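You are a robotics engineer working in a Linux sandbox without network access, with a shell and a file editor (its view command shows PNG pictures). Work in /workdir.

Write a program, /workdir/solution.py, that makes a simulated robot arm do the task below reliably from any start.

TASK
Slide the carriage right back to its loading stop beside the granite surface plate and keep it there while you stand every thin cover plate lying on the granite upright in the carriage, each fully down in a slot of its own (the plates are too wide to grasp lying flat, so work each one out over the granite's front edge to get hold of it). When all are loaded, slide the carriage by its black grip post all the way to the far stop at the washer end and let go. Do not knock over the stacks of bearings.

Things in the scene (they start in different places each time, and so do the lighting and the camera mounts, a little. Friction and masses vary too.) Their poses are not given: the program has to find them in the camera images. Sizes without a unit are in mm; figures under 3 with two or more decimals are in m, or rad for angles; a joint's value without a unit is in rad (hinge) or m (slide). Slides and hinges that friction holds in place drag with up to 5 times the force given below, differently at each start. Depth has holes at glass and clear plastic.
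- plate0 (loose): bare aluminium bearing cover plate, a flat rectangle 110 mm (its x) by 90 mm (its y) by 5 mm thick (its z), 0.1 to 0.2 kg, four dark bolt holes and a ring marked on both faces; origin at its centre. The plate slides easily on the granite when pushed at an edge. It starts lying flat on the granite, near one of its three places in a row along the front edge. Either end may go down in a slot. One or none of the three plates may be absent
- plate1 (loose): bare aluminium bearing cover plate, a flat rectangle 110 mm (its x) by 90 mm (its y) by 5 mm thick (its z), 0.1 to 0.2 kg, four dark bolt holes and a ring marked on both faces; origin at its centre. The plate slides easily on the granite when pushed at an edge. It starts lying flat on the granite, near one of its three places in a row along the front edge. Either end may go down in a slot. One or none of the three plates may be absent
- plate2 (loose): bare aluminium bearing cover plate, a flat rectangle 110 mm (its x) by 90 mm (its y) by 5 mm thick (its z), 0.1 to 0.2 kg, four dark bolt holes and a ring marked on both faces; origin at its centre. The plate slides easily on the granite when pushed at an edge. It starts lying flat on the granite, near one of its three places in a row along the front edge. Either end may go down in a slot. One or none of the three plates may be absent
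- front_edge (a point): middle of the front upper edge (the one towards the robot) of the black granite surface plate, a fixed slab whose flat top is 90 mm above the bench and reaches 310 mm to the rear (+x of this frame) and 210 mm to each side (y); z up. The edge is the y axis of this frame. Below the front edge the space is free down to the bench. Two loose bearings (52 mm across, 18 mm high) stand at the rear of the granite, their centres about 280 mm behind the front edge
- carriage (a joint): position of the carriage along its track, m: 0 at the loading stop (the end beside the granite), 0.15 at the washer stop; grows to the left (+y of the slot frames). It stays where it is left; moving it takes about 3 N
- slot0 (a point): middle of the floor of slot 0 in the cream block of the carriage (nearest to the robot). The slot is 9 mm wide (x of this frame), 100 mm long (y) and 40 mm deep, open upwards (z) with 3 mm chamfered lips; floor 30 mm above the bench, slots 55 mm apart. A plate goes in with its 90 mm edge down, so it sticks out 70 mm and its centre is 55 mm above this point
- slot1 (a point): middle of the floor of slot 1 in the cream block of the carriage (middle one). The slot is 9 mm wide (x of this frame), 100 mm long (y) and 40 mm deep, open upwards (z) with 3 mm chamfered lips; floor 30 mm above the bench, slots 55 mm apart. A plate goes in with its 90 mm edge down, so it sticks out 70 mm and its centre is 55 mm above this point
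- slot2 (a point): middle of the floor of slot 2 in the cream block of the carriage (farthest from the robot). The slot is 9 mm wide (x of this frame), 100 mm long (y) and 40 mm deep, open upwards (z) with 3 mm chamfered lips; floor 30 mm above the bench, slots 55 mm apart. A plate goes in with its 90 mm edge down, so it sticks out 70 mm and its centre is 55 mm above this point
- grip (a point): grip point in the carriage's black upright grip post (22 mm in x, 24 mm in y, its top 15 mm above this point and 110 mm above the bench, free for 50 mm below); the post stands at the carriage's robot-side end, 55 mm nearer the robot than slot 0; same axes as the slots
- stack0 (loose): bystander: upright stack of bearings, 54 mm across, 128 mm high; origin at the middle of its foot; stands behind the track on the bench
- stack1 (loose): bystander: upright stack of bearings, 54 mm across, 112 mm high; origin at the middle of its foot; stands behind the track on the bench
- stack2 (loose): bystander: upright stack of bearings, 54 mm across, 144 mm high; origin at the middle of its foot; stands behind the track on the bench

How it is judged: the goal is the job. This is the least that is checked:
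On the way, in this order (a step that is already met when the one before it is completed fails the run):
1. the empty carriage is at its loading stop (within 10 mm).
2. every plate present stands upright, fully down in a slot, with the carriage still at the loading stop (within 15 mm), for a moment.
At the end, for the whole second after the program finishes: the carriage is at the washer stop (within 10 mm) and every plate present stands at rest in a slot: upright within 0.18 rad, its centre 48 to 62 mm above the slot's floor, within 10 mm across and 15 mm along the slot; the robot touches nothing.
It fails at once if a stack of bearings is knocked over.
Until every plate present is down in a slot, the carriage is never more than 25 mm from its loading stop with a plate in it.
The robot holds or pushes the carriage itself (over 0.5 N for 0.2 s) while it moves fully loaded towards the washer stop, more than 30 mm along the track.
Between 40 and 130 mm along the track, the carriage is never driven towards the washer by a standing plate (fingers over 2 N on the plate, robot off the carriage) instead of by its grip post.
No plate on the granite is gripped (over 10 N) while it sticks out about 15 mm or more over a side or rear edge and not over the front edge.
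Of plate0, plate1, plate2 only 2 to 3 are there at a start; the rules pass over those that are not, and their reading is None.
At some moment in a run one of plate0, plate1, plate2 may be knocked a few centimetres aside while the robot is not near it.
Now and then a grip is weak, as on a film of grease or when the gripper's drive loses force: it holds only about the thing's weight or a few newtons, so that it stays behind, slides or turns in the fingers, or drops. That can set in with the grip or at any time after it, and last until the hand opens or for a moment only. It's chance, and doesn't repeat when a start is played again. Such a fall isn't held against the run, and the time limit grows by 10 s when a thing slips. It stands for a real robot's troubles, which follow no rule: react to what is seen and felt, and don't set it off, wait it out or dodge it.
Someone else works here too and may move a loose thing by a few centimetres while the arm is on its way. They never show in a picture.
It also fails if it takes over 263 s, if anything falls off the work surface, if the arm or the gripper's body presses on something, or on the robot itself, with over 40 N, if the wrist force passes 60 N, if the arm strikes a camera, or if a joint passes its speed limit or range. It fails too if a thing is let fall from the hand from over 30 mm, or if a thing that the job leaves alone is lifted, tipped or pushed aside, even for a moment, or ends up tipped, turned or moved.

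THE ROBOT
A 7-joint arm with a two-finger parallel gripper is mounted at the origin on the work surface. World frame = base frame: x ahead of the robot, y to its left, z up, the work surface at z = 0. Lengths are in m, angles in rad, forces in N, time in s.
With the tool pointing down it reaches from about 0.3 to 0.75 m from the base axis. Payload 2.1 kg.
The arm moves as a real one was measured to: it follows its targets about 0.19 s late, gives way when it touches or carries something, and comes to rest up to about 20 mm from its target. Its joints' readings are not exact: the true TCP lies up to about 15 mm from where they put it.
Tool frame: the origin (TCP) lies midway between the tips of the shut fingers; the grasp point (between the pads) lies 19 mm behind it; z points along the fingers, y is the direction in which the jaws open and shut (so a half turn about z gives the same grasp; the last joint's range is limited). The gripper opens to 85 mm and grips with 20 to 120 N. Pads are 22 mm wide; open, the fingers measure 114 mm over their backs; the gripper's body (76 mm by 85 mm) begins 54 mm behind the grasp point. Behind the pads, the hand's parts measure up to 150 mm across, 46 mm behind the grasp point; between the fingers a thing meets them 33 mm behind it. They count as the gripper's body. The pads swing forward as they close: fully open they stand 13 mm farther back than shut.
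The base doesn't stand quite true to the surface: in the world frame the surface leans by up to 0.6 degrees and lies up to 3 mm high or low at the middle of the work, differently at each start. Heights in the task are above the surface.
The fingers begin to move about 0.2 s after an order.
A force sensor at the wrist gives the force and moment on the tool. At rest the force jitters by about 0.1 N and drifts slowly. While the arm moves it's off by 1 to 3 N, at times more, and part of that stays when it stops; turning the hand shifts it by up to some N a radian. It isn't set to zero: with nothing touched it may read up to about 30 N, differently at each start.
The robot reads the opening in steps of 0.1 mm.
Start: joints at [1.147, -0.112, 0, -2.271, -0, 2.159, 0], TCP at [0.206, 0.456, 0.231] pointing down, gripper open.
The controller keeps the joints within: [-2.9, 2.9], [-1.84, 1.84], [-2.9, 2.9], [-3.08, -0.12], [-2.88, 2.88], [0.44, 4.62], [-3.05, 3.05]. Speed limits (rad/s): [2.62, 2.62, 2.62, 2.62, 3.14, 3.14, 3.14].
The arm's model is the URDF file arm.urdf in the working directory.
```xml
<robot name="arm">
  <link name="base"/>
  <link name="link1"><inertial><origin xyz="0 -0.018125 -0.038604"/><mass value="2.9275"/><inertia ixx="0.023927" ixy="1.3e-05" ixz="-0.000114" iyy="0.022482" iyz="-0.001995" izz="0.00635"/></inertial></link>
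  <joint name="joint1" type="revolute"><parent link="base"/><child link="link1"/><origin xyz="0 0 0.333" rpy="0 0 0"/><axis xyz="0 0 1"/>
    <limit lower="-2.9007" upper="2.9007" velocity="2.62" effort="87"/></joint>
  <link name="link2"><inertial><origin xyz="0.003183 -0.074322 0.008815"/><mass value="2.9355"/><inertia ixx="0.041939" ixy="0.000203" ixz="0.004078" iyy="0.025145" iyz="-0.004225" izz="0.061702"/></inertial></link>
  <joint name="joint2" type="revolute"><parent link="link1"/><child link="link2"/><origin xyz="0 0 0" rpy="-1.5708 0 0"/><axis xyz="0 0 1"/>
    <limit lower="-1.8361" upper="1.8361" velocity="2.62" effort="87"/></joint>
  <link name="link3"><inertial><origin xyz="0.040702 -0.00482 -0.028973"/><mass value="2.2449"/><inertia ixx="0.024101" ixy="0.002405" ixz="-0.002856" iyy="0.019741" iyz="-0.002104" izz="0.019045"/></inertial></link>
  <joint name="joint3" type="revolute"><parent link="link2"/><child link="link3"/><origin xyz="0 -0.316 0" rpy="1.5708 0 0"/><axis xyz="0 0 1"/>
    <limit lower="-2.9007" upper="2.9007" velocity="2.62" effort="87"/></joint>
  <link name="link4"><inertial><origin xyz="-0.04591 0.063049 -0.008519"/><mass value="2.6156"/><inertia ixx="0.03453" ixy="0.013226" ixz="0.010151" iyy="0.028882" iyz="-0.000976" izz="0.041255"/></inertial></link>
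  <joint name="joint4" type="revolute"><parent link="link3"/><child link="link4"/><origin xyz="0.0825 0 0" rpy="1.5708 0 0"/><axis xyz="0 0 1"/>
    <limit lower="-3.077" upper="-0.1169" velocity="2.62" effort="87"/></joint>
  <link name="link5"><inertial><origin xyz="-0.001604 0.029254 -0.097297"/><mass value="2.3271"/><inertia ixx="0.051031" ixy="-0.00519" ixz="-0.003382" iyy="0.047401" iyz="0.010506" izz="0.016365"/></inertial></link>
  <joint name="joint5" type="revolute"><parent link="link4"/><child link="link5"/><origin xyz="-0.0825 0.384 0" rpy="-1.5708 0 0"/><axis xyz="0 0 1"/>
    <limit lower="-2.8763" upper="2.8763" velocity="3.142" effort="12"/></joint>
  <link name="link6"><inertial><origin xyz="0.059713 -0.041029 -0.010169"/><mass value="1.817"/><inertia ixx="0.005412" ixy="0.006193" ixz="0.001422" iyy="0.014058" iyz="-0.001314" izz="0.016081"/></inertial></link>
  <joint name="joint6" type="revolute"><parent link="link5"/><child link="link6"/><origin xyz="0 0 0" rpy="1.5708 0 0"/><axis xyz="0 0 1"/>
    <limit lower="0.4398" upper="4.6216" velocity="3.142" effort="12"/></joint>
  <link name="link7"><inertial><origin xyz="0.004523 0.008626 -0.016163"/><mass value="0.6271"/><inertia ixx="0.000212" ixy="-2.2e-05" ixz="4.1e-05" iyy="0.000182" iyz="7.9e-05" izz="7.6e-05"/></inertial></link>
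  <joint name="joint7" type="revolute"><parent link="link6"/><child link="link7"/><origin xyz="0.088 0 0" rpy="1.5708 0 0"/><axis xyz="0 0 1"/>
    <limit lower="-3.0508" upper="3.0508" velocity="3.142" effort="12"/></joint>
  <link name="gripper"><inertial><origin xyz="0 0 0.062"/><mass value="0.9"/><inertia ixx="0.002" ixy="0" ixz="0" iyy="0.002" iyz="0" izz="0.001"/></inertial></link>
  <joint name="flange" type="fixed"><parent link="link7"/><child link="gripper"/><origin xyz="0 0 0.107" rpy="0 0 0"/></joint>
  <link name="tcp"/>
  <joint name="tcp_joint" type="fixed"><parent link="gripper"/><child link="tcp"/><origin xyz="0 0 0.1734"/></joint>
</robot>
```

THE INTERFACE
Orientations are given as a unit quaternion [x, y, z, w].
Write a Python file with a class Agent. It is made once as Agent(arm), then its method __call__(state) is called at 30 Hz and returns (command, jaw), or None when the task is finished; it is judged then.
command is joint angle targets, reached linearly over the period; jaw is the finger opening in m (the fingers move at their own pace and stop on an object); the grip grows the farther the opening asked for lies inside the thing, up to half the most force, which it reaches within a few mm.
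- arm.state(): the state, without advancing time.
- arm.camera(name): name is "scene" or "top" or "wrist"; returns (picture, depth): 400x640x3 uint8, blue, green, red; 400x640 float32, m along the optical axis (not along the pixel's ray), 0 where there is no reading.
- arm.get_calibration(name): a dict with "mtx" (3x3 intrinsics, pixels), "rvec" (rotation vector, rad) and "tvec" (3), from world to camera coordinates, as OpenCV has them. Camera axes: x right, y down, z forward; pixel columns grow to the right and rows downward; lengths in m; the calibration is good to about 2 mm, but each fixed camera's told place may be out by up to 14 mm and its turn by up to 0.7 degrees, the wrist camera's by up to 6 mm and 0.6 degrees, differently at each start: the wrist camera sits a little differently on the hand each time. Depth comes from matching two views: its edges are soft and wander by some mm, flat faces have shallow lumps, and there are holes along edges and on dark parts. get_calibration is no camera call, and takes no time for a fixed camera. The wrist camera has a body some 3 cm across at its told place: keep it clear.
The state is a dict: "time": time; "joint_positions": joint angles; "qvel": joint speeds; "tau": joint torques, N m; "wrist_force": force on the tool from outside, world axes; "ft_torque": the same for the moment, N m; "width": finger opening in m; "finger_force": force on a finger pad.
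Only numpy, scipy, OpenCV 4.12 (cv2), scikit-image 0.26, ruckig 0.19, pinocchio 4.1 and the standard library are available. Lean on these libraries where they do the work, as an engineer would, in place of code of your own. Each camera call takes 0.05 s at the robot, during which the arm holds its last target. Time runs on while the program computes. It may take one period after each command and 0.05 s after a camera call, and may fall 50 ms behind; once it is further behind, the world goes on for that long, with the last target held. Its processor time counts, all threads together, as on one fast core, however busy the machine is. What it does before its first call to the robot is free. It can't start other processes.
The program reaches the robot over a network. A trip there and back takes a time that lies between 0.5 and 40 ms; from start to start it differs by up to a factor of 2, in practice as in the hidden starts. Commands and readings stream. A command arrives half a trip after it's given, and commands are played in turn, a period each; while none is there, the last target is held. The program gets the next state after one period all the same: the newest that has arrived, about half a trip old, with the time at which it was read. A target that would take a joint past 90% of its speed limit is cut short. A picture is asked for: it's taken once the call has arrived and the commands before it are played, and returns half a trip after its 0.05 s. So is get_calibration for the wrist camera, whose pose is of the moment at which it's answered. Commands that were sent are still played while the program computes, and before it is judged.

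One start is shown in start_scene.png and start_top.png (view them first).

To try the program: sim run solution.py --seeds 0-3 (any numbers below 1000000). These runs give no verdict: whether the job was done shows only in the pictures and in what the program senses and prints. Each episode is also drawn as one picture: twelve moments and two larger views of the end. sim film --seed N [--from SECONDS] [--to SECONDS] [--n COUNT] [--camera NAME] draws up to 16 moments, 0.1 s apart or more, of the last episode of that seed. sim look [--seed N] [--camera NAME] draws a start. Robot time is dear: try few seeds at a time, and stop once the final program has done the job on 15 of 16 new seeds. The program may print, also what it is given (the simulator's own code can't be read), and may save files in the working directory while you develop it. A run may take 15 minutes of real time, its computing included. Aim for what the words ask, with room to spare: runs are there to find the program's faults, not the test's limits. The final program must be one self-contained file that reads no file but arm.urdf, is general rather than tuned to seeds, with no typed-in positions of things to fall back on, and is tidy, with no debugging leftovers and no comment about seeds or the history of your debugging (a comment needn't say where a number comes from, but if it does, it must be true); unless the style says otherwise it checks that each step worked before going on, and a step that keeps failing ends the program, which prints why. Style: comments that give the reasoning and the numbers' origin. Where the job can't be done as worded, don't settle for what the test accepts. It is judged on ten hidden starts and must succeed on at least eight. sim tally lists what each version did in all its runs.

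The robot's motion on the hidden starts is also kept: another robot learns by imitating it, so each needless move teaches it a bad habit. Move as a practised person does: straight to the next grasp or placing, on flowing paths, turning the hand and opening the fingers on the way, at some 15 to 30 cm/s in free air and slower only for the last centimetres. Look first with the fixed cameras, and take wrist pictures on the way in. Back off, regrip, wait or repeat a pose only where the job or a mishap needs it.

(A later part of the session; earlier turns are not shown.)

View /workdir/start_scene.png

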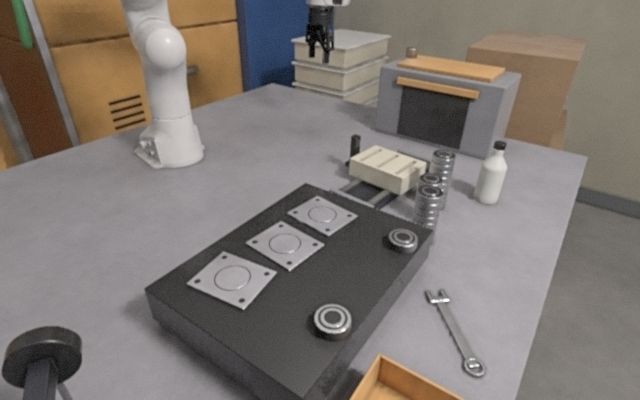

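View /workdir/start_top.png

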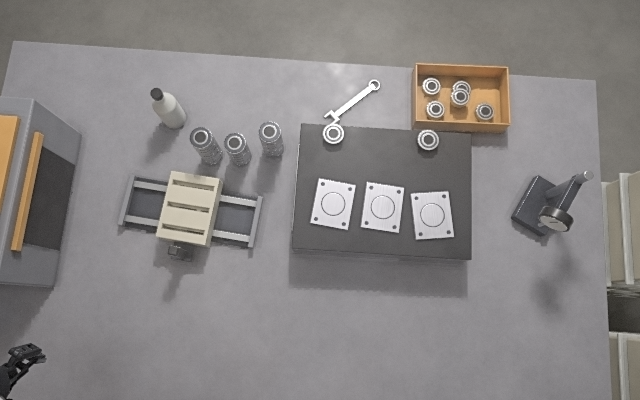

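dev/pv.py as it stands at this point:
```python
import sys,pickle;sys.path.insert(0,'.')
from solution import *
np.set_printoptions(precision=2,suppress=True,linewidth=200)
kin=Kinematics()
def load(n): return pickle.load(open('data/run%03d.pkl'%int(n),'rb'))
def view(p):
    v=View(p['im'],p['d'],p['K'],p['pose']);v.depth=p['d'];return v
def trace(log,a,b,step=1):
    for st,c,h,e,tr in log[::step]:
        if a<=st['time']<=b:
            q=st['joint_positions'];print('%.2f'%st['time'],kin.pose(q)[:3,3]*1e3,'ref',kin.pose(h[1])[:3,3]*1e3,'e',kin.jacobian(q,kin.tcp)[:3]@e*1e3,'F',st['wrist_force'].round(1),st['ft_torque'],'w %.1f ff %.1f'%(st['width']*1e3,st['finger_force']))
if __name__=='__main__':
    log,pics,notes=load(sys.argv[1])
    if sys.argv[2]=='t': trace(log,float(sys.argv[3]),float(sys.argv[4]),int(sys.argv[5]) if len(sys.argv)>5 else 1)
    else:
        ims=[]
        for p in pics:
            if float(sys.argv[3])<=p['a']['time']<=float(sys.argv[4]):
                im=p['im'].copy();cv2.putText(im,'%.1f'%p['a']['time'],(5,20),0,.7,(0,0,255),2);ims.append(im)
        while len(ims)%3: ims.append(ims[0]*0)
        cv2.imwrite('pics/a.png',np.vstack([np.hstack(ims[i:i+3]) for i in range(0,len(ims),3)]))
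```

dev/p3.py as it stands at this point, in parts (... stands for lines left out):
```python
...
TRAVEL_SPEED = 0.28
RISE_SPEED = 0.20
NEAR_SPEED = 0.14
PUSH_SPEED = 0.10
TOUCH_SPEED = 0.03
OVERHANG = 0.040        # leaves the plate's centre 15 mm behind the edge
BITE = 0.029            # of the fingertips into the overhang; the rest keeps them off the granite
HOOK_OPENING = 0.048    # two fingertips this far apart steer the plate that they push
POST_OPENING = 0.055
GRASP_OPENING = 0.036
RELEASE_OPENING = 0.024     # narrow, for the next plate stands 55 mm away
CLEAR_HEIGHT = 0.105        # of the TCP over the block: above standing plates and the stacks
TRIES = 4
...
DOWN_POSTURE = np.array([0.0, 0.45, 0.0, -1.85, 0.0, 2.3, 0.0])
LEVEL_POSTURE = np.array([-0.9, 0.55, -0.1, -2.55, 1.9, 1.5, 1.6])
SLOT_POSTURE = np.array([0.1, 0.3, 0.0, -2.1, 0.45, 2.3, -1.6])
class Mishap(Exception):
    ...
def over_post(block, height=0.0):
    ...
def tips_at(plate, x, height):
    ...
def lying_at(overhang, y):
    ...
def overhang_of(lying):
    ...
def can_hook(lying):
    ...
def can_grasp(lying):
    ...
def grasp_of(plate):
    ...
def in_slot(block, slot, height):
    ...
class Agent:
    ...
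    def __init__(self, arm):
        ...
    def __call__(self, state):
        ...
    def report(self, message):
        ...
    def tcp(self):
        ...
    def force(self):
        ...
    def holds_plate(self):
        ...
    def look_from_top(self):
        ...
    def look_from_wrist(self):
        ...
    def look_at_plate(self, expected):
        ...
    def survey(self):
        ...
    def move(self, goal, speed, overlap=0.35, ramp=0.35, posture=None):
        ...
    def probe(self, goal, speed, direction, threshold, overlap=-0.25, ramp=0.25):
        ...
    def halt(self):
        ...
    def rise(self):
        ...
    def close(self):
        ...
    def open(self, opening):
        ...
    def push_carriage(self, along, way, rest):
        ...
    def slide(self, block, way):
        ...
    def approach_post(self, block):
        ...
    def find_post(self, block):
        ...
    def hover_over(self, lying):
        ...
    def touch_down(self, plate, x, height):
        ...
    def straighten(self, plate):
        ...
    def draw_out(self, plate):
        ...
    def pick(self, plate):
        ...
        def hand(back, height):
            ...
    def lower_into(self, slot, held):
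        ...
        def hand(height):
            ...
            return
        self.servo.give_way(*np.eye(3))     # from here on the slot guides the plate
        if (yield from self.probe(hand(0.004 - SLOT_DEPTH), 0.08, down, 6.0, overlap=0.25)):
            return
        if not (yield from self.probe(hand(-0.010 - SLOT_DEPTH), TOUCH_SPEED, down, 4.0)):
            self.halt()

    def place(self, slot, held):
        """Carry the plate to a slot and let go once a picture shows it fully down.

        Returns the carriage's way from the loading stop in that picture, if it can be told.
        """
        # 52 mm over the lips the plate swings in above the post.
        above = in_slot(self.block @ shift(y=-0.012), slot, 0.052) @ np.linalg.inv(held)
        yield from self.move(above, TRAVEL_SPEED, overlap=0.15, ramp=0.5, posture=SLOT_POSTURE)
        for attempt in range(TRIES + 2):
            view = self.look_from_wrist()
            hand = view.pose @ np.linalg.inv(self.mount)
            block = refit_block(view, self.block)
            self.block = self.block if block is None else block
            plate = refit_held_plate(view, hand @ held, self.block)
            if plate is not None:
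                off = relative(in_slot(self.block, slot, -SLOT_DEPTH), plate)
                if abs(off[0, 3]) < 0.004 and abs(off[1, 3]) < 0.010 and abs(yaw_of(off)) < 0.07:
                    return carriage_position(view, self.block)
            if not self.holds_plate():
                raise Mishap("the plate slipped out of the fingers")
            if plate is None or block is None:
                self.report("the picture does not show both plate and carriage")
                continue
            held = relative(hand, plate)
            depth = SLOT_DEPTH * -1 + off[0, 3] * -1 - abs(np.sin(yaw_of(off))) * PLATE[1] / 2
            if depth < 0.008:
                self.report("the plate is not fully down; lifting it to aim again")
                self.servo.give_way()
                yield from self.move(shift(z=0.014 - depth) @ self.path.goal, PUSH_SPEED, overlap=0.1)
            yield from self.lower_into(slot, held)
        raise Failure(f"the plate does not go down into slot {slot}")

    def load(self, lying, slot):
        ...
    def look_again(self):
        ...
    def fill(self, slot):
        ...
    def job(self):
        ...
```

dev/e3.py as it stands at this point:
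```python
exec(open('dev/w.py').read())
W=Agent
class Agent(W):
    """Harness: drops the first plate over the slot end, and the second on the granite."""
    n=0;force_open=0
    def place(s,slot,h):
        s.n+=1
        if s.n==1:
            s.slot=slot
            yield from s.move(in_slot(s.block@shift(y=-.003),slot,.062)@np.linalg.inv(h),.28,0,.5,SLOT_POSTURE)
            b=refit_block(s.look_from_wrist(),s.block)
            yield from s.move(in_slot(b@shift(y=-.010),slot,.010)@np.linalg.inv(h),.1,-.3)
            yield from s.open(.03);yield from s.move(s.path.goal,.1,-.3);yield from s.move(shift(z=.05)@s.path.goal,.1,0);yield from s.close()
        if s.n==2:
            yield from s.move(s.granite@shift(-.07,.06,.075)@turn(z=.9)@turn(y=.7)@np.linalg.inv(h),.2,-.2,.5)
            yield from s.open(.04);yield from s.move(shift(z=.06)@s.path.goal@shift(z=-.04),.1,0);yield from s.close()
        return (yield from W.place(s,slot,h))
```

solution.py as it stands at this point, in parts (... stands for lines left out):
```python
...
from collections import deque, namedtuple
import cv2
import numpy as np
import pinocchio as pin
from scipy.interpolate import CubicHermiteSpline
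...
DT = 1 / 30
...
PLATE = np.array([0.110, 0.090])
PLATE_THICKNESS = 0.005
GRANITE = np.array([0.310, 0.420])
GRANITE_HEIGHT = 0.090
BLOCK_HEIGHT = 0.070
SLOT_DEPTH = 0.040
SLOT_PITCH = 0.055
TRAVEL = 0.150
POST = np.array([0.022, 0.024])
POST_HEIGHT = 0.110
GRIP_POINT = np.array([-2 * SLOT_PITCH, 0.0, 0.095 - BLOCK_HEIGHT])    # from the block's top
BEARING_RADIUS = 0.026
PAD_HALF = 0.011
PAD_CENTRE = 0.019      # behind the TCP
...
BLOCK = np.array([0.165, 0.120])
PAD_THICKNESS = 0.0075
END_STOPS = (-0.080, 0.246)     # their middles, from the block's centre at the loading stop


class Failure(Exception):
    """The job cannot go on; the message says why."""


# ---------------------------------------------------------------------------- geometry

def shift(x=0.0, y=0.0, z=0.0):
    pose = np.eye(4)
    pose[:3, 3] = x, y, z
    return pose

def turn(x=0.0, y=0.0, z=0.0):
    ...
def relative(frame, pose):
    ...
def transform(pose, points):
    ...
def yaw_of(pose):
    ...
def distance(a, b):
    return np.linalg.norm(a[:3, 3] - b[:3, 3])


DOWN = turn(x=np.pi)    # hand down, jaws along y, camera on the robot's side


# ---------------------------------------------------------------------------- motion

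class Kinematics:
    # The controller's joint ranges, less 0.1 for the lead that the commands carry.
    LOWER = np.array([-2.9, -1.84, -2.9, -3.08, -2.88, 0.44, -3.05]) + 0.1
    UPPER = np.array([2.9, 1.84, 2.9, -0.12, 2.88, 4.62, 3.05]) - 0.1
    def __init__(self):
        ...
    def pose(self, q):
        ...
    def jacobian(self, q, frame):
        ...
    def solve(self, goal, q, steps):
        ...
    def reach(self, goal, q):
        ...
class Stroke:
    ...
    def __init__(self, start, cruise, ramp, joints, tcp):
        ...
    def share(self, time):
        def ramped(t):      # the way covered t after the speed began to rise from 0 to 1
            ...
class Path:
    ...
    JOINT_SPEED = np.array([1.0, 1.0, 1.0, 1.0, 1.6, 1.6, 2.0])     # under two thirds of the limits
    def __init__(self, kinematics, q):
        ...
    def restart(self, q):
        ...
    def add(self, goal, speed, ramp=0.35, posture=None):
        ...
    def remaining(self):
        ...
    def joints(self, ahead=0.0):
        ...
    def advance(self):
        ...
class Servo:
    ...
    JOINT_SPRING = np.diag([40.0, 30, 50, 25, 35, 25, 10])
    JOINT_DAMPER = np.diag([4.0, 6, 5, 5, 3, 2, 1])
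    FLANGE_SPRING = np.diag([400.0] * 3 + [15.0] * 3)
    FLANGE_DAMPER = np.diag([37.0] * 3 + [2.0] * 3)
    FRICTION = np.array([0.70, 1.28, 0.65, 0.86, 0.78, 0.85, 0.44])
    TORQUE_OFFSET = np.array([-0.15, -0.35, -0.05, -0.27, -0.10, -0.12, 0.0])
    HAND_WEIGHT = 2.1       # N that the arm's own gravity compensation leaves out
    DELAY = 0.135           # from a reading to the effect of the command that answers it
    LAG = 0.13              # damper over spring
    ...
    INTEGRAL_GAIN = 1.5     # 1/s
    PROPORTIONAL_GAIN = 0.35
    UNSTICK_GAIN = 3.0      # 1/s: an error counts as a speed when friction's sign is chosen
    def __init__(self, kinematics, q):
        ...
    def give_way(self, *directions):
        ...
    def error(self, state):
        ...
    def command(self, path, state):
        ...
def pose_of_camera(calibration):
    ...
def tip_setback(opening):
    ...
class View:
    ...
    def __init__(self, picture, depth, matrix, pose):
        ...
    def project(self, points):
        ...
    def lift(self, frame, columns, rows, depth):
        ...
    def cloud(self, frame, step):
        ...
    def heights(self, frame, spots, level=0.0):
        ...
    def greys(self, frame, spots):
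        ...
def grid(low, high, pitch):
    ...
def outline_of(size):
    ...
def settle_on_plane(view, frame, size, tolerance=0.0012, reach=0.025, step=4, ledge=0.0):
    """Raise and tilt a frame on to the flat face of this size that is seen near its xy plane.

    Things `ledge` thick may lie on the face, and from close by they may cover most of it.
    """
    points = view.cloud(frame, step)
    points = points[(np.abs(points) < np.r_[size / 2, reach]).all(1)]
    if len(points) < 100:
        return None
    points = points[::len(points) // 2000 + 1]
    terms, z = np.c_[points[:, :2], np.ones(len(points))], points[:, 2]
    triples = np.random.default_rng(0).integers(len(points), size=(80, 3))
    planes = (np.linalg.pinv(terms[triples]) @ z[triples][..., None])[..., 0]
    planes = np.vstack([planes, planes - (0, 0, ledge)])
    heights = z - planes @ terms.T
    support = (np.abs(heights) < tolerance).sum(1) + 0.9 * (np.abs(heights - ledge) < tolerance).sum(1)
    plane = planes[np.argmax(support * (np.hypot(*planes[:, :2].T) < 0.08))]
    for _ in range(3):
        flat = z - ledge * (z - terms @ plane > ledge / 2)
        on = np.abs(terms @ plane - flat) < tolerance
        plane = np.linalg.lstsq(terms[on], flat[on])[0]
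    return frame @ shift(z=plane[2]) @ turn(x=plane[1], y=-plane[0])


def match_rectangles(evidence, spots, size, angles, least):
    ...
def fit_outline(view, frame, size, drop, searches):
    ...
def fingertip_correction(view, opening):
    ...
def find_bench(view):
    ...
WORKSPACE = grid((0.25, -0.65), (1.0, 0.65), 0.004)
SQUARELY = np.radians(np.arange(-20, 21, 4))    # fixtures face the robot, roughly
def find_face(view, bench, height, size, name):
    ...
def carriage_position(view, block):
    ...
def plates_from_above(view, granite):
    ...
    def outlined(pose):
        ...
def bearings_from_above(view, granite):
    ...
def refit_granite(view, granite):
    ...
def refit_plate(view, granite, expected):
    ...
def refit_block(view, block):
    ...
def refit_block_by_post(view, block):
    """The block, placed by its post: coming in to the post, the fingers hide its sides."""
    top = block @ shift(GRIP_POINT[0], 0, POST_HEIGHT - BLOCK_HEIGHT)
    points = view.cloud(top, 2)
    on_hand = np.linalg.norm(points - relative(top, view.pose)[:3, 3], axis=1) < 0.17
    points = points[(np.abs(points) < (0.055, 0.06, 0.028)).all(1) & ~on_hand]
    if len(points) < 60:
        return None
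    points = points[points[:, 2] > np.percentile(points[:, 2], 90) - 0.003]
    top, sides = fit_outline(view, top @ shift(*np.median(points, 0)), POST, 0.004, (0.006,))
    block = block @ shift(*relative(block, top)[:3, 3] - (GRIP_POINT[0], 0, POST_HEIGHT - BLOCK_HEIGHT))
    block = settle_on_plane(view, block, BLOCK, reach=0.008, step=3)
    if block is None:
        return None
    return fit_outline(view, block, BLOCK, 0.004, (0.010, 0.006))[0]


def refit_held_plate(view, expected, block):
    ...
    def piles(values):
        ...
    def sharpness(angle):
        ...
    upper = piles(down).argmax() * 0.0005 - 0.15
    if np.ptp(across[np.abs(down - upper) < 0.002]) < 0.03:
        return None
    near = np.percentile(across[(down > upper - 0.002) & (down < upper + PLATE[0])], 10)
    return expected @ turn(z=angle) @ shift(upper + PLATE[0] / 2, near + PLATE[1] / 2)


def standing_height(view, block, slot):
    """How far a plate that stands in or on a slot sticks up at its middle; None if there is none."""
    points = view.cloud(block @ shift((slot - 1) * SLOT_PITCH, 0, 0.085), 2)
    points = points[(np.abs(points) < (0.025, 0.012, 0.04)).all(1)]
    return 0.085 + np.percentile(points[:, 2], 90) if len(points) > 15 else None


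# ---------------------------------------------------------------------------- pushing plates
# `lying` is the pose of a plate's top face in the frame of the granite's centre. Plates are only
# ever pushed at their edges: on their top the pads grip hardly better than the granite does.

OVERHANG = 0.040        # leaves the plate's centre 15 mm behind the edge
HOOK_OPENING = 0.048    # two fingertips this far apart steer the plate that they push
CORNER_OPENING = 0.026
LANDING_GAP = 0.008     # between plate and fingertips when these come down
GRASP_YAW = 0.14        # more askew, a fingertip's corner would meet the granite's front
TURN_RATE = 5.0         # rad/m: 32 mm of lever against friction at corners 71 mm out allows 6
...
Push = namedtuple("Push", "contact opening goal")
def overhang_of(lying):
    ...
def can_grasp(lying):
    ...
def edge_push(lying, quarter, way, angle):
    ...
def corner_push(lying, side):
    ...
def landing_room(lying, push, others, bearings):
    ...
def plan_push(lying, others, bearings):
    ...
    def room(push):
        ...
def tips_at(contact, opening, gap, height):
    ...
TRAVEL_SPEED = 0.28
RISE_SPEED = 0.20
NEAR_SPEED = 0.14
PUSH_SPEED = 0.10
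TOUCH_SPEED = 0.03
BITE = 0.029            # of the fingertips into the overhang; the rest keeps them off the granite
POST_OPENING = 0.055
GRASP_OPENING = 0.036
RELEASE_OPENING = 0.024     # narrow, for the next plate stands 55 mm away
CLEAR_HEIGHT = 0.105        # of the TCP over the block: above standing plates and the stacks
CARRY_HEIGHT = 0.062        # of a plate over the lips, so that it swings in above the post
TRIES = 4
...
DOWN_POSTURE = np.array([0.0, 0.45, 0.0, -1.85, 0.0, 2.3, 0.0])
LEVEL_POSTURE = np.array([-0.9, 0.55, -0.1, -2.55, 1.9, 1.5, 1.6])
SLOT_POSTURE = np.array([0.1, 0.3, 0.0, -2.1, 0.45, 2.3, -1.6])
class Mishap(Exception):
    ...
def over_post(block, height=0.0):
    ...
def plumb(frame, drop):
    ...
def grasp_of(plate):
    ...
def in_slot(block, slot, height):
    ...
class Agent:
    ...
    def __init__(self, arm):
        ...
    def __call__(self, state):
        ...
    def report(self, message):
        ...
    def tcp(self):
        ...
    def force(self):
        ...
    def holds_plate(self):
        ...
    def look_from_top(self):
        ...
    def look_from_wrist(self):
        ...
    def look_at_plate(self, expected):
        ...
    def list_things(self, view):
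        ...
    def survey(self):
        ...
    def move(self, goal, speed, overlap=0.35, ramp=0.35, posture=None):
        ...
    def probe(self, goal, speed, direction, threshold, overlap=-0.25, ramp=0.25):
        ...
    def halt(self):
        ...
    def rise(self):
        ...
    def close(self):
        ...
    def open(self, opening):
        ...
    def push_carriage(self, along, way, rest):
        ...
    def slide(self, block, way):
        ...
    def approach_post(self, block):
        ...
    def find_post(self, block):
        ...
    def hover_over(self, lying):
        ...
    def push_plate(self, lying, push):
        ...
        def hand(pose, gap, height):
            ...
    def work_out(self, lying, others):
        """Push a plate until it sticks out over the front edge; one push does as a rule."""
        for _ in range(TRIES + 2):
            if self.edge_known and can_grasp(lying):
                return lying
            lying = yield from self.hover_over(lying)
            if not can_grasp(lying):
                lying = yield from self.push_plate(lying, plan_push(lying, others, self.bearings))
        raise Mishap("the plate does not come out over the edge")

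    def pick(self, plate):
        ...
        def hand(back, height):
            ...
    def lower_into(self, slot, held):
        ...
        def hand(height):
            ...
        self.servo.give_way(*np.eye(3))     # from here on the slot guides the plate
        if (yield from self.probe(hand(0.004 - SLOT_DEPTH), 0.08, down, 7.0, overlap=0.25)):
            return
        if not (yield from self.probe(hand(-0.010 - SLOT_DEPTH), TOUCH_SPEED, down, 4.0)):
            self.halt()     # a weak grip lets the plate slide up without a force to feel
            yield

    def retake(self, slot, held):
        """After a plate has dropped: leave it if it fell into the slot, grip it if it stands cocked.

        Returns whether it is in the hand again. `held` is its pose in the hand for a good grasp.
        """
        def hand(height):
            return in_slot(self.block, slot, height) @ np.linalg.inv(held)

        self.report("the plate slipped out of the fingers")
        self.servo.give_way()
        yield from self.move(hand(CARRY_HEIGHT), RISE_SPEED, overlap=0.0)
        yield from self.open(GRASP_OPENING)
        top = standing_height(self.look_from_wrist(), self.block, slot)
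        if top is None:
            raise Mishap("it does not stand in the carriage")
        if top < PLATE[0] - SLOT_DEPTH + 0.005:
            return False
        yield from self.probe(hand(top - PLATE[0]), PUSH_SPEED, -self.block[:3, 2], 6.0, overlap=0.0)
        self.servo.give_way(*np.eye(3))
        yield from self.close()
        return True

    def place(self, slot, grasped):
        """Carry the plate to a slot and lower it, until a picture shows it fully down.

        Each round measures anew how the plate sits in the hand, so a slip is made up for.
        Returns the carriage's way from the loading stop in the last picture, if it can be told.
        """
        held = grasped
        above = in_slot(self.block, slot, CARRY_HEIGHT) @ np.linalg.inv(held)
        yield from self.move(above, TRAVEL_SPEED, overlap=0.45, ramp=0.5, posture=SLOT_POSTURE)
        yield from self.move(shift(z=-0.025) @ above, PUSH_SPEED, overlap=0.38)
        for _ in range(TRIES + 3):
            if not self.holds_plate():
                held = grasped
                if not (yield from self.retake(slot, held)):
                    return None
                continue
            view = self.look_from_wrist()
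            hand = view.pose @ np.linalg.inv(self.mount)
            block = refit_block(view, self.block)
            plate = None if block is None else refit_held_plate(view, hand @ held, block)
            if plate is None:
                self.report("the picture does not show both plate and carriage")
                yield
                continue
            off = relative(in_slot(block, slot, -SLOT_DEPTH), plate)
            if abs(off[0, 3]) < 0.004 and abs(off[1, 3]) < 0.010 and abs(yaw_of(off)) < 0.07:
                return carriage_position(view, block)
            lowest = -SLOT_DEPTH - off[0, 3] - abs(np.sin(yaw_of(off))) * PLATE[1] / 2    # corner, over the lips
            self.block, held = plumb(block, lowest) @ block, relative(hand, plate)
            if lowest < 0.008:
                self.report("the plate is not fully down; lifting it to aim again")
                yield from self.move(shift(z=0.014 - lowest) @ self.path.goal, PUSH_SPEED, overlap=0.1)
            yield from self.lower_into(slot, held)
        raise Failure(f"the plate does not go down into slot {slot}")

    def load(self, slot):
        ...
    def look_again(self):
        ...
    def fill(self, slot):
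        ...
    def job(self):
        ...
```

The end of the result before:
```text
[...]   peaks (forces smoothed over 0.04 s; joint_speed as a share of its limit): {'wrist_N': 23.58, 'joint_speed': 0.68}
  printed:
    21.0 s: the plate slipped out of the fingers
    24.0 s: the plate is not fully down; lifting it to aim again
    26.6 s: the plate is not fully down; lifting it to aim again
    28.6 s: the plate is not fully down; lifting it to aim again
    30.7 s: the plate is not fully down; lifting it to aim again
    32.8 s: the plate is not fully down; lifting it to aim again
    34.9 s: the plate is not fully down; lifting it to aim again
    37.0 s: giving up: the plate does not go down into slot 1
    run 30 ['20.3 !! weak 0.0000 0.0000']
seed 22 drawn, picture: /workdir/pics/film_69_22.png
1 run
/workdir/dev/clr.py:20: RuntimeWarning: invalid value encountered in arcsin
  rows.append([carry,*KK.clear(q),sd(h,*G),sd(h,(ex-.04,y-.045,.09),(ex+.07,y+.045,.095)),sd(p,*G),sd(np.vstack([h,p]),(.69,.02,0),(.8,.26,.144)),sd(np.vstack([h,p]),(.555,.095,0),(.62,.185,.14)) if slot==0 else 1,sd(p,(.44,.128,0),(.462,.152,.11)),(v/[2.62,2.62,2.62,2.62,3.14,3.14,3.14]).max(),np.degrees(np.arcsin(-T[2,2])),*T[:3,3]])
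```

```bash
cd /workdir; tail -n 18 data/run029.txt; python dev/pv.py 29 p 17 29; python dev/pv.py 29 t 24.1 27 3 | cut -c1-160
```

View /workdir/pics/a.png

```text
8.4 plate [-0.1 1.1 -1.9 | -0.1 0.1 -0.2] overhang -48.0 yaw 8.6 False
11.6 plate [-8.2 9.7 -5.4 | 0.9 1.7 1.2] overhang 38.7 yaw -0.8 True
20.4 !! weak 0.0000 0.0000
21.2 !! the plate slipped out of the fingers
21.9 weak ends 0.0000 0.0000
24.2 held [11.4 5.5 0.0 | 0.0 0.0 34.5] slot [-2.0 12.9 1.0 | -2.2 -0.1 34.6]
24.2 !! the plate is not fully down; lifting it to aim again
26.8 held [-0.0 1.4 0.0 | 0.0 -0.0 0.5] slot [-21.4 -0.7 0.7 | 0.3 0.1 0.3]
26.8 !! the plate is not fully down; lifting it to aim again
28.9 held [-0.0 -3.1 -0.0 | 0.0 0.0 -0.5] slot [-21.7 -2.6 3.1 | 0.0 -0.4 -0.4]
28.9 !! the plate is not fully down; lifting it to aim again
30.9 held [0.0 -0.3 0.0 | 0.0 0.0 0.5] slot [-21.2 0.4 2.6 | -0.4 -0.4 0.6]
30.9 !! the plate is not fully down; lifting it to aim again
33.0 held [0.0 1.1 0.0 | 0.0 -0.0 -0.5] slot [-21.7 1.7 3.1 | 0.1 -0.4 -0.4]
33.0 !! the plate is not fully down; lifting it to aim again
35.2 held [-0.0 -2.8 0.0 | -0.0 -0.0 -0.5] slot [-21.2 -2.2 3.1 | -0.1 -0.4 -0.5]
35.2 !! the plate is not fully down; lifting it to aim again
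37.3 !! giving up: the plate does not go down into slot 1
24.12 [574.2  126.66 126.49] ref [576.38 126.85 126.38] e [ 2.19  0.19 -0.14] F [-5.1 -2.3  5.3] [-0.7   1.    0.31] w 3.6 ff 58.2
24.28 [573.87 126.63 126.58] ref [576.38 126.85 127.83] e [ 2.51  0.21 -0.16] F [-3.4 -1.8  4.7] [-0.64  0.62  0.2 ] w 3.6 ff 58.4
24.38 [573.61 126.56 126.96] ref [576.38 126.85 133.19] e [2.78 0.29 0.57] F [-2.8 -0.7  1.4] [-0.83  0.23  0.1 ] w 3.6 ff 58.2
24.48 [573.45 126.41 129.26] ref [576.38 126.85 142.19] e [2.94 0.44 2.22] F [-1.9 -1.   0.4] [-0.89  0.19  0.07] w 3.6 ff 58.3
24.58 [573.47 126.59 135.42] ref [576.38 126.85 152.18] e [2.92 0.26 2.74] F [-2.  -1.1  0.3] [-0.88  0.16  0.08] w 3.6 ff 58.3
24.68 [573.59 126.7  144.29] ref [576.38 126.85 162.18] e [2.8  0.15 3.31] F [-1.8 -1.   0.9] [-0.88  0.17  0.07] w 3.6 ff 58.3
24.78 [573.72 126.61 154.25] ref [576.38 126.85 172.18] e [2.68 0.23 3.51] F [-2.4 -1.6  0.6] [-0.85  0.22  0.09] w 3.6 ff 58.3
24.88 [573.79 126.47 164.63] ref [576.38 126.85 182.18] e [2.61 0.38 3.38] F [-2.1 -1.4  0.8] [-0.86  0.22  0.1 ] w 3.6 ff 58.3
24.98 [574.33 126.36 175.21] ref [576.38 126.85 192.05] e [2.06 0.49 2.54] F [-1.8 -0.9  1.3] [-0.86  0.04  0.04] w 3.6 ff 58.4
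25.08 [574.81 126.38 185.72] ref [576.38 126.85 199.77] e [1.58 0.47 1.87] F [-2.2 -1.5  0.8] [-0.85  0.04  0.03] w 3.6 ff 58.4
25.18 [574.76 126.41 194.48] ref [576.38 126.85 203.34] e [1.62 0.43 1.83] F [-1.9 -1.1  2.3] [-0.81  0.04  0.03] w 3.6 ff 58.4
25.28 [574.54 126.34 199.33] ref [576.35 126.97 203.35] e [1.85 0.51 2.34] F [-2.  -0.8  2. ] [-0.82  0.04  0.03] w 3.6 ff 58.4
25.38 [574.68 126.63 200.4 ] ref [576.16 127.72 200.38] e [1.71 0.24 3.29] F [-2.3 -2.3  1.4] [-0.88  0.04  0.05] w 3.6 ff 58.4
25.48 [574.83 128.01 198.74] ref [575.76 129.26 194.3 ] e [ 1.43 -0.63  3.03] F [-2.2 -2.8  1.6] [-0.82  0.03  0.03] w 3.6 ff 58.4
25.58 [574.13 129.78 193.98] ref [575.27 131.17 186.78] e [ 1.78 -1.1   2.62] F [-1.5 -2.5  2.4] [-0.64 -0.07  0.04] w 3.6 ff 58.3
25.68 [573.64 130.95 187.18] ref [574.78 133.08 179.21] e [ 1.79 -0.38  1.98] F [-1.8 -2.4  0.8] [-0.39 -0.12  0.05] w 3.6 ff 58.3
25.78 [573.99 132.31 179.84] ref [574.35 134.76 172.6 ] e [0.93 0.21 1.57] F [-0.9 -1.2  2. ] [-0.14 -0.14  0.06] w 3.6 ff 58.3
25.88 [574.86 133.87 172.71] ref [574.11 135.7  168.76] e [-0.39  0.47  1.55] F [-2.4  0.2  1. ] [ 0.15 -0.05  0.07] w 3.6 ff 58.3
25.98 [575.99 135.43 168.09] ref [574.08 135.92 166.52] e [-1.83  0.14  1.35] F [-1.7  0.7  0.4] [ 0.33 -0.01  0.08] w 3.6 ff 58.3
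26.08 [575.69 136.81 165.7 ] ref [574.14 135.91 163.73] e [-1.62 -0.87  0.94] F [-2.4  0.2  0.8] [0.33 0.01 0.08] w 3.6 ff 58.3
26.18 [574.68 137.29 163.48] ref [574.2  135.9  160.73] e [-0.54 -1.38  0.43] F [-1.7 -1.5  0.4] [0.24 0.   0.06] w 3.6 ff 58.3
26.28 [574.23 137.03 161.  ] ref [574.27 135.89 157.73] e [-0.03 -1.13 -0.12] F [-1.7 -1.2  0.7] [0.31 0.02 0.05] w 3.6 ff 58.3
26.38 [574.27 136.64 158.3 ] ref [574.33 135.88 154.54] e [-0.01 -0.75 -0.27] F [-1.9 -1.4  0.7] [0.28 0.02 0.07] w 3.6 ff 58.3
26.48 [574.4  136.39 155.19] ref [574.44 135.86 149.29] e [-0.08 -0.51 -0.25] F [-1.8 -1.4  1.1] [0.27 0.03 0.07] w 3.6 ff 58.3
26.58 [574.37 136.66 150.42] ref [574.6  135.83 141.65] e [ 0.05 -0.8   0.05] F [-2.4 -0.9  1.3] [0.3  0.02 0.07] w 3.6 ff 58.3
26.68 [575.48 136.29 145.16] ref [575.48 136.29 145.16] e [-0.94 -0.46 -0.85] F [-3.8 -0.6 13.6] [0.86 0.98 0.09] w 3.6 ff 60.8
26.85 [577.47 136.87 146.14] ref [575.48 136.29 145.77] e [-1.98 -0.58 -1.  ] F [-1.3 -0.4  2.3] [0.39 0.04 0.07] w 3.6 ff 58.5
26.95 [577.4  136.87 146.37] ref [575.48 136.29 149.44] e [-1.92 -0.58 -1.29] F [-1.3 -0.8  0.6] [ 0.31 -0.02  0.05] w 3.6 ff 58.3
```

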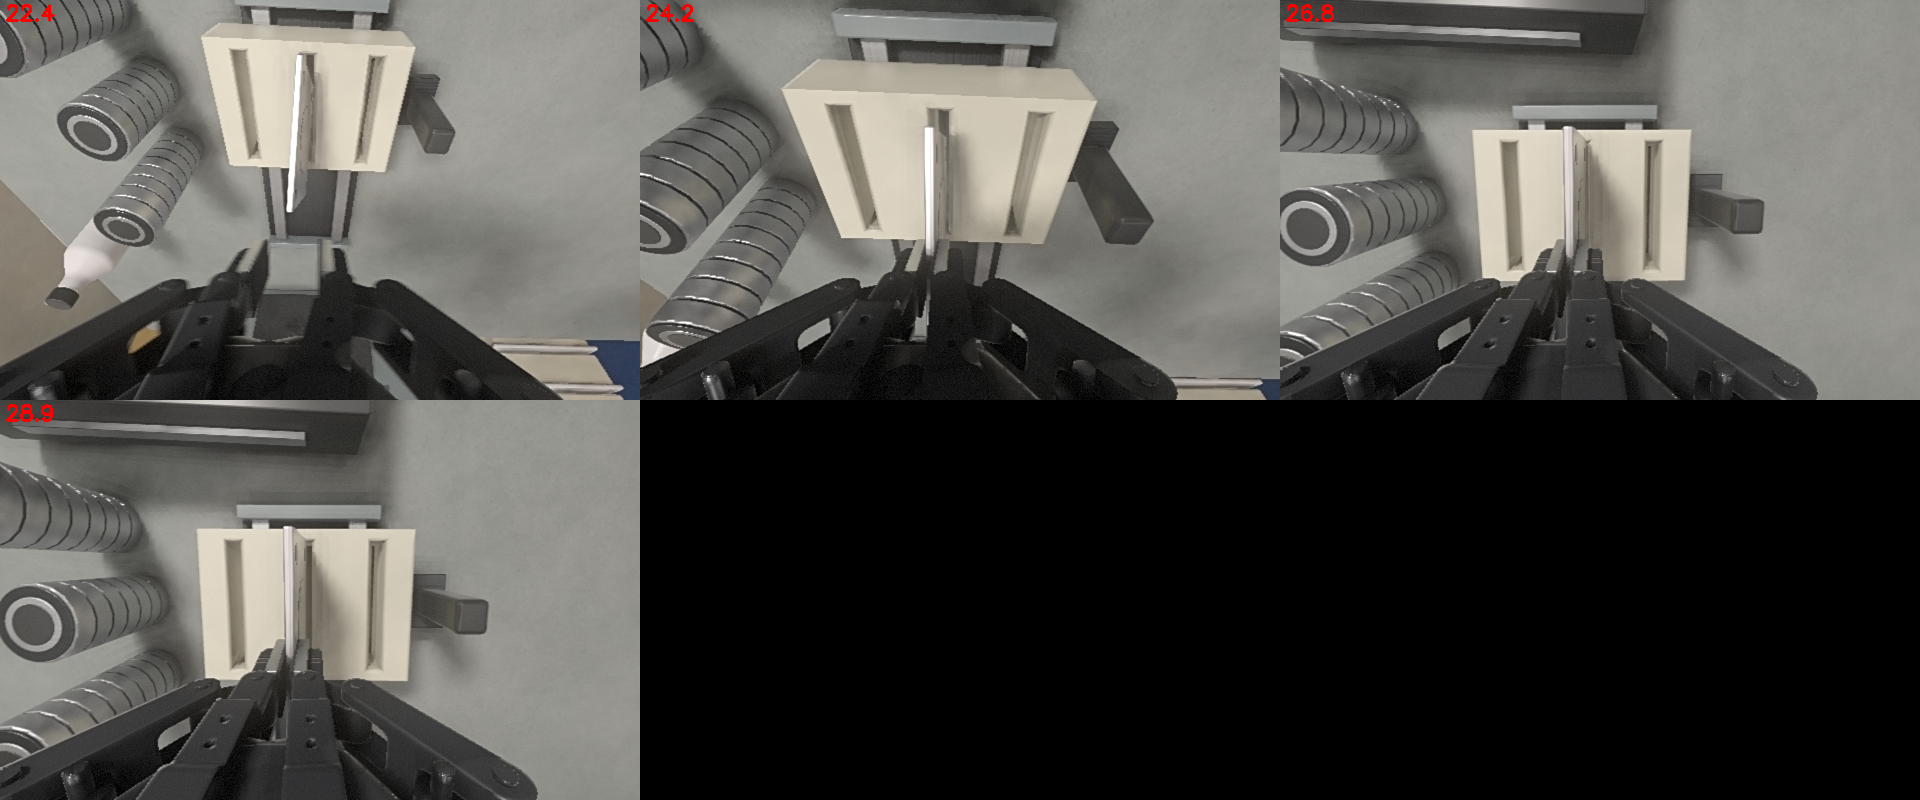

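```bash
cd /workdir; python - <<'E'
s=open('solution.py').read()
def rep(a,b):
    global s
    assert s.count(a)==1,(s.count(a),a);s=s.replace(a,b)
def cut(a,b,new):
    global s
    i=s.index(a);j=s.index(b,i);s=s[:i]+new+s[j:]
cut("    def retake(self","    def place(self",'''    def check_dropped(self, slot, above):
        """Look for a dropped plate in its slot; returns only if it has fallen fully into it."""
        self.report("the plate slipped out of the fingers")
        self.servo.give_way()
        self.jaw = RELEASE_OPENING
        if self.path.goal[2, 3] < above[2, 3] - 0.03:
            yield from self.move(above, RISE_SPEED, overlap=0.2)
        top = standing_height(self.look_from_wrist(), self.block, slot)
        if top is None:
            raise Mishap("it does not stand in the carriage")
        if abs(top - (PLATE[0] - SLOT_DEPTH)) > 0.006:
            raise Failure(f"a dropped plate lies cocked in slot {slot}, and the hand cannot right it")

''')
rep("def place(self, slot, grasped):","def place(self, slot, held):")
rep("        held = grasped\n        above","        above")
rep('''                held = grasped
                if not (yield from self.retake(slot, held)):
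                    return None
                continue
''','''                yield from self.check_dropped(slot, above)
                return None
''')
rep("range(TRIES + 3):\n            if not self.holds","range(TRIES + 2):\n            if not self.holds")
cut("def standing_height","# ----------------------------------------------------------------------------",'''def standing_height(view, block, slot):
    """The highest point of a plate that stands in or on a slot; None if there is none."""
    points = view.cloud(block @ shift((slot - 1) * SLOT_PITCH, 0, 0.07), 2)
    points = points[(np.abs(points) < (0.02, 0.06, 0.04)).all(1)]
    off_hand = np.linalg.norm(points[:, 1:] - (0, 0.04), axis=1) > 0.0
    return 0.07 + np.percentile(points[off_hand, 2], 95) if len(points) > 40 else None


''')
s=s.replace('''    off_hand = np.linalg.norm(points[:, 1:] - (0, 0.04), axis=1) > 0.0
''','').replace("points[off_hand, 2]","points[:, 2]")
# the fingers must be clear of the box that is searched
rep('''        if self.path.goal[2, 3] < above[2, 3] - 0.03:
            yield from self.move(above, RISE_SPEED, overlap=0.2)
''','''        yield from self.move(above, RISE_SPEED, overlap=0.1)     # the tips must be out of the space searched
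''')
open('solution.py','w').write(s)
s=open('dev/e3.py').read().replace("shift(y=-.010),slot,.010","shift(y=.0),slot,.005")
open('dev/e3.py','w').write(s)
E
sim run dev/e3.py --seeds 15;sim run dev/e3.py --seeds 22; cat data/run031.txt data/run032.txt | grep -v "held\|post\|slide"
```

```text
seed 15: ran (23.16 s, 0.17 s of it while the program computed)
  peaks (forces smoothed over 0.04 s; joint_speed as a share of its limit): {'wrist_N': 19.74, 'joint_speed': 0.67}
  printed:
    21.2 s: the plate slipped out of the fingers
    21.9 s: giving up: a dropped plate lies cocked in slot 1, and the hand cannot right it
    run 31 ['20.4 !! weak 0.0000 0.0000']
seed 15 drawn, picture: /workdir/pics/film_70_15.png
1 run
seed 22: ran (64.94 s, 0.31 s of it while the program computed)
  peaks (forces smoothed over 0.04 s; joint_speed as a share of its limit): {'wrist_N': 23.58, 'joint_speed': 0.69}
  printed:
    21.0 s: the plate slipped out of the fingers
    36.8 s: the plate slipped out of the fingers
    37.5 s: it does not stand in the carriage
    63.6 s: done: 2 plates stand in the carriage at the washer stop
    run 32 ['20.3 !! weak 0.0000 0.0000', '34.2 !! weak 0.0000 0.0000']
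seed 22 drawn, picture: /workdir/pics/film_71_22.png
1 run
7.0 plate [-8.8 -9.0 -1.7 | -2.0 -1.6 -0.9] overhang -47.3 yaw 9.4 True
7.0 push [-52.7 118.0 5.0 | -0.0 0.0 9.4] [55.0 0.0 0.0 | 0.0 0.0 0.0] [-140.0 110.9 5.0 | -0.0 0.0 0.0] room 0.0634 [ 0.123   0.0787  0.1242 -0.0798]
8.4 plate [-0.1 1.1 -1.9 | -0.1 0.1 -0.2] overhang -48.0 yaw 8.6 False
11.6 plate [-8.2 9.7 -5.4 | 0.9 1.7 1.2] overhang 38.7 yaw -0.8 True
20.4 !! weak 0.0000 0.0000
21.2 !! the plate slipped out of the fingers
21.2 weak ends 0.0000 0.0000
21.9 !! giving up: a dropped plate lies cocked in slot 1, and the hand cannot right it
7.1 plate [-3.9 -4.2 -1.2 | -1.3 -0.6 0.1] overhang -48.4 yaw -10.3 True
7.1 push [-51.6 117.0 5.0 | -0.0 -0.0 -10.3] [55.0 0.0 0.0 | 0.0 0.0 0.0] [-140.0 125.0 5.0 | -0.0 -0.0 0.0] room 0.0596 [ 0.1217 -0.0886  0.1225  0.1213]
8.4 plate [0.6 -2.2 -1.1 | -0.2 0.1 0.1] overhang -48.9 yaw -10.4 False
11.6 plate [-6.6 6.2 -6.3 | 0.3 0.9 0.2] overhang 41.1 yaw -0.1 True
20.3 !! weak 0.0000 0.0000
21.0 !! the plate slipped out of the fingers
21.0 weak ends 0.0000 0.0000
21.7 way None
23.5 plate [-2.7 -0.8 -1.8 | -0.2 0.3 -0.2] overhang -50.5 yaw 9.7 True
23.5 push [-49.5 0.7 5.0 | -0.0 -0.0 9.7] [55.0 0.0 0.0 | 0.0 0.0 0.0] [-140.0 -7.0 5.0 | -0.0 -0.0 0.0] room 0.0832 [ 0.1209 -0.0888  0.1228  0.1207]
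24.9 plate [-0.1 -1.8 -0.6 | -0.1 0.1 0.0] overhang -50.6 yaw 10.8 False
28.1 plate [-4.5 8.1 -9.0 | 0.5 1.0 1.0] overhang 42.3 yaw 1.7 True
34.2 !! weak 0.0000 0.0000
36.8 !! the plate slipped out of the fingers
36.8 weak ends 0.0000 0.0000
37.5 !! it does not stand in the carriage
39.1 plate [1.1 0.7 0.6 | 0.0 -0.1 2.8] overhang -10.3 yaw 47.5 True
39.1 push [-89.7 35.8 5.0 | -0.0 -0.0 47.5] [-55.0 0.0 0.0 | 0.0 0.0 180.0] [13.9 96.5 5.0 | -0.0 -0.0 13.1] room 0.2096 [ 0.1198 -0.0881  0.1223  0.121 ]
41.6 plate [2.0 1.0 -1.8 | -0.0 -0.3 0.1] overhang -9.2 yaw 47.7 True
45.3 plate [-4.5 -1.9 0.6 | 0.0 -0.1 -0.1] overhang -108.3 yaw 13.6 True
45.3 push [8.3 95.8 5.0 | 0.0 -0.0 13.6] [55.0 0.0 0.0 | 0.0 0.0 0.0] [-140.0 78.1 5.0 | 0.0 0.0 -0.0] room 0.0124 [ 0.1198 -0.0881  0.1223  0.121 ]
47.1 plate [0.8 -2.0 0.1 | -0.3 0.1 0.3] overhang -112.6 yaw 13.3 False
50.9 plate [-6.3 6.6 -7.0 | 0.4 0.9 1.2] overhang 41.0 yaw 0.7 True
57.3 way -0.0020
63.6 !! done: 2 plates stand in the carriage at the washer stop
```

```bash
cd /workdir; python dev/pv.py 31 p 21 22; cp pics/a.png pics/b.png; python dev/pv.py 32 p 21 22;cp pics/a.png pics/c.png; python dev/pv.py 32 p 37 46; python -c "
import cv2,numpy as np;b=cv2.imread('pics/b.png');b[:,640:]=cv2.imread('pics/c.png')[:,:1280];cv2.imwrite('pics/a.png',np.vstack([b,cv2.imread('pics/a.png')]))"
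python - <<'E'
import sys;sys.path.insert(0,'dev')
from pv import *
for n in(31,32):
    log,pics,notes=load(n);p=[p for p in pics if p['k']=='wrist' and 21<p['a']['time']<22][0];v=view(p)
    b0=find_face(view(pics[0]),find_bench(view(pics[0])),BLOCK_HEIGHT,BLOCK,'');b0=b0@[w[1] for t,w in notes if w[0]=='post'][0]@shift(y=-[w[2][0] for t,w in notes if w[0]=='slide'][0])
    b=refit_block(v,b0);print(relative(b0,b)[:3,3]*1e3,standing_height(v,b0,1),standing_height(v,b,1))
E
```

View /workdir/pics/a.png

```text
[-7.4  -9.51 -8.8 ] 0.06132649955544137 0.07011160988127071
[ 4.53 -6.65 -5.63] 0.06458876020289635 0.06976237254517827
```

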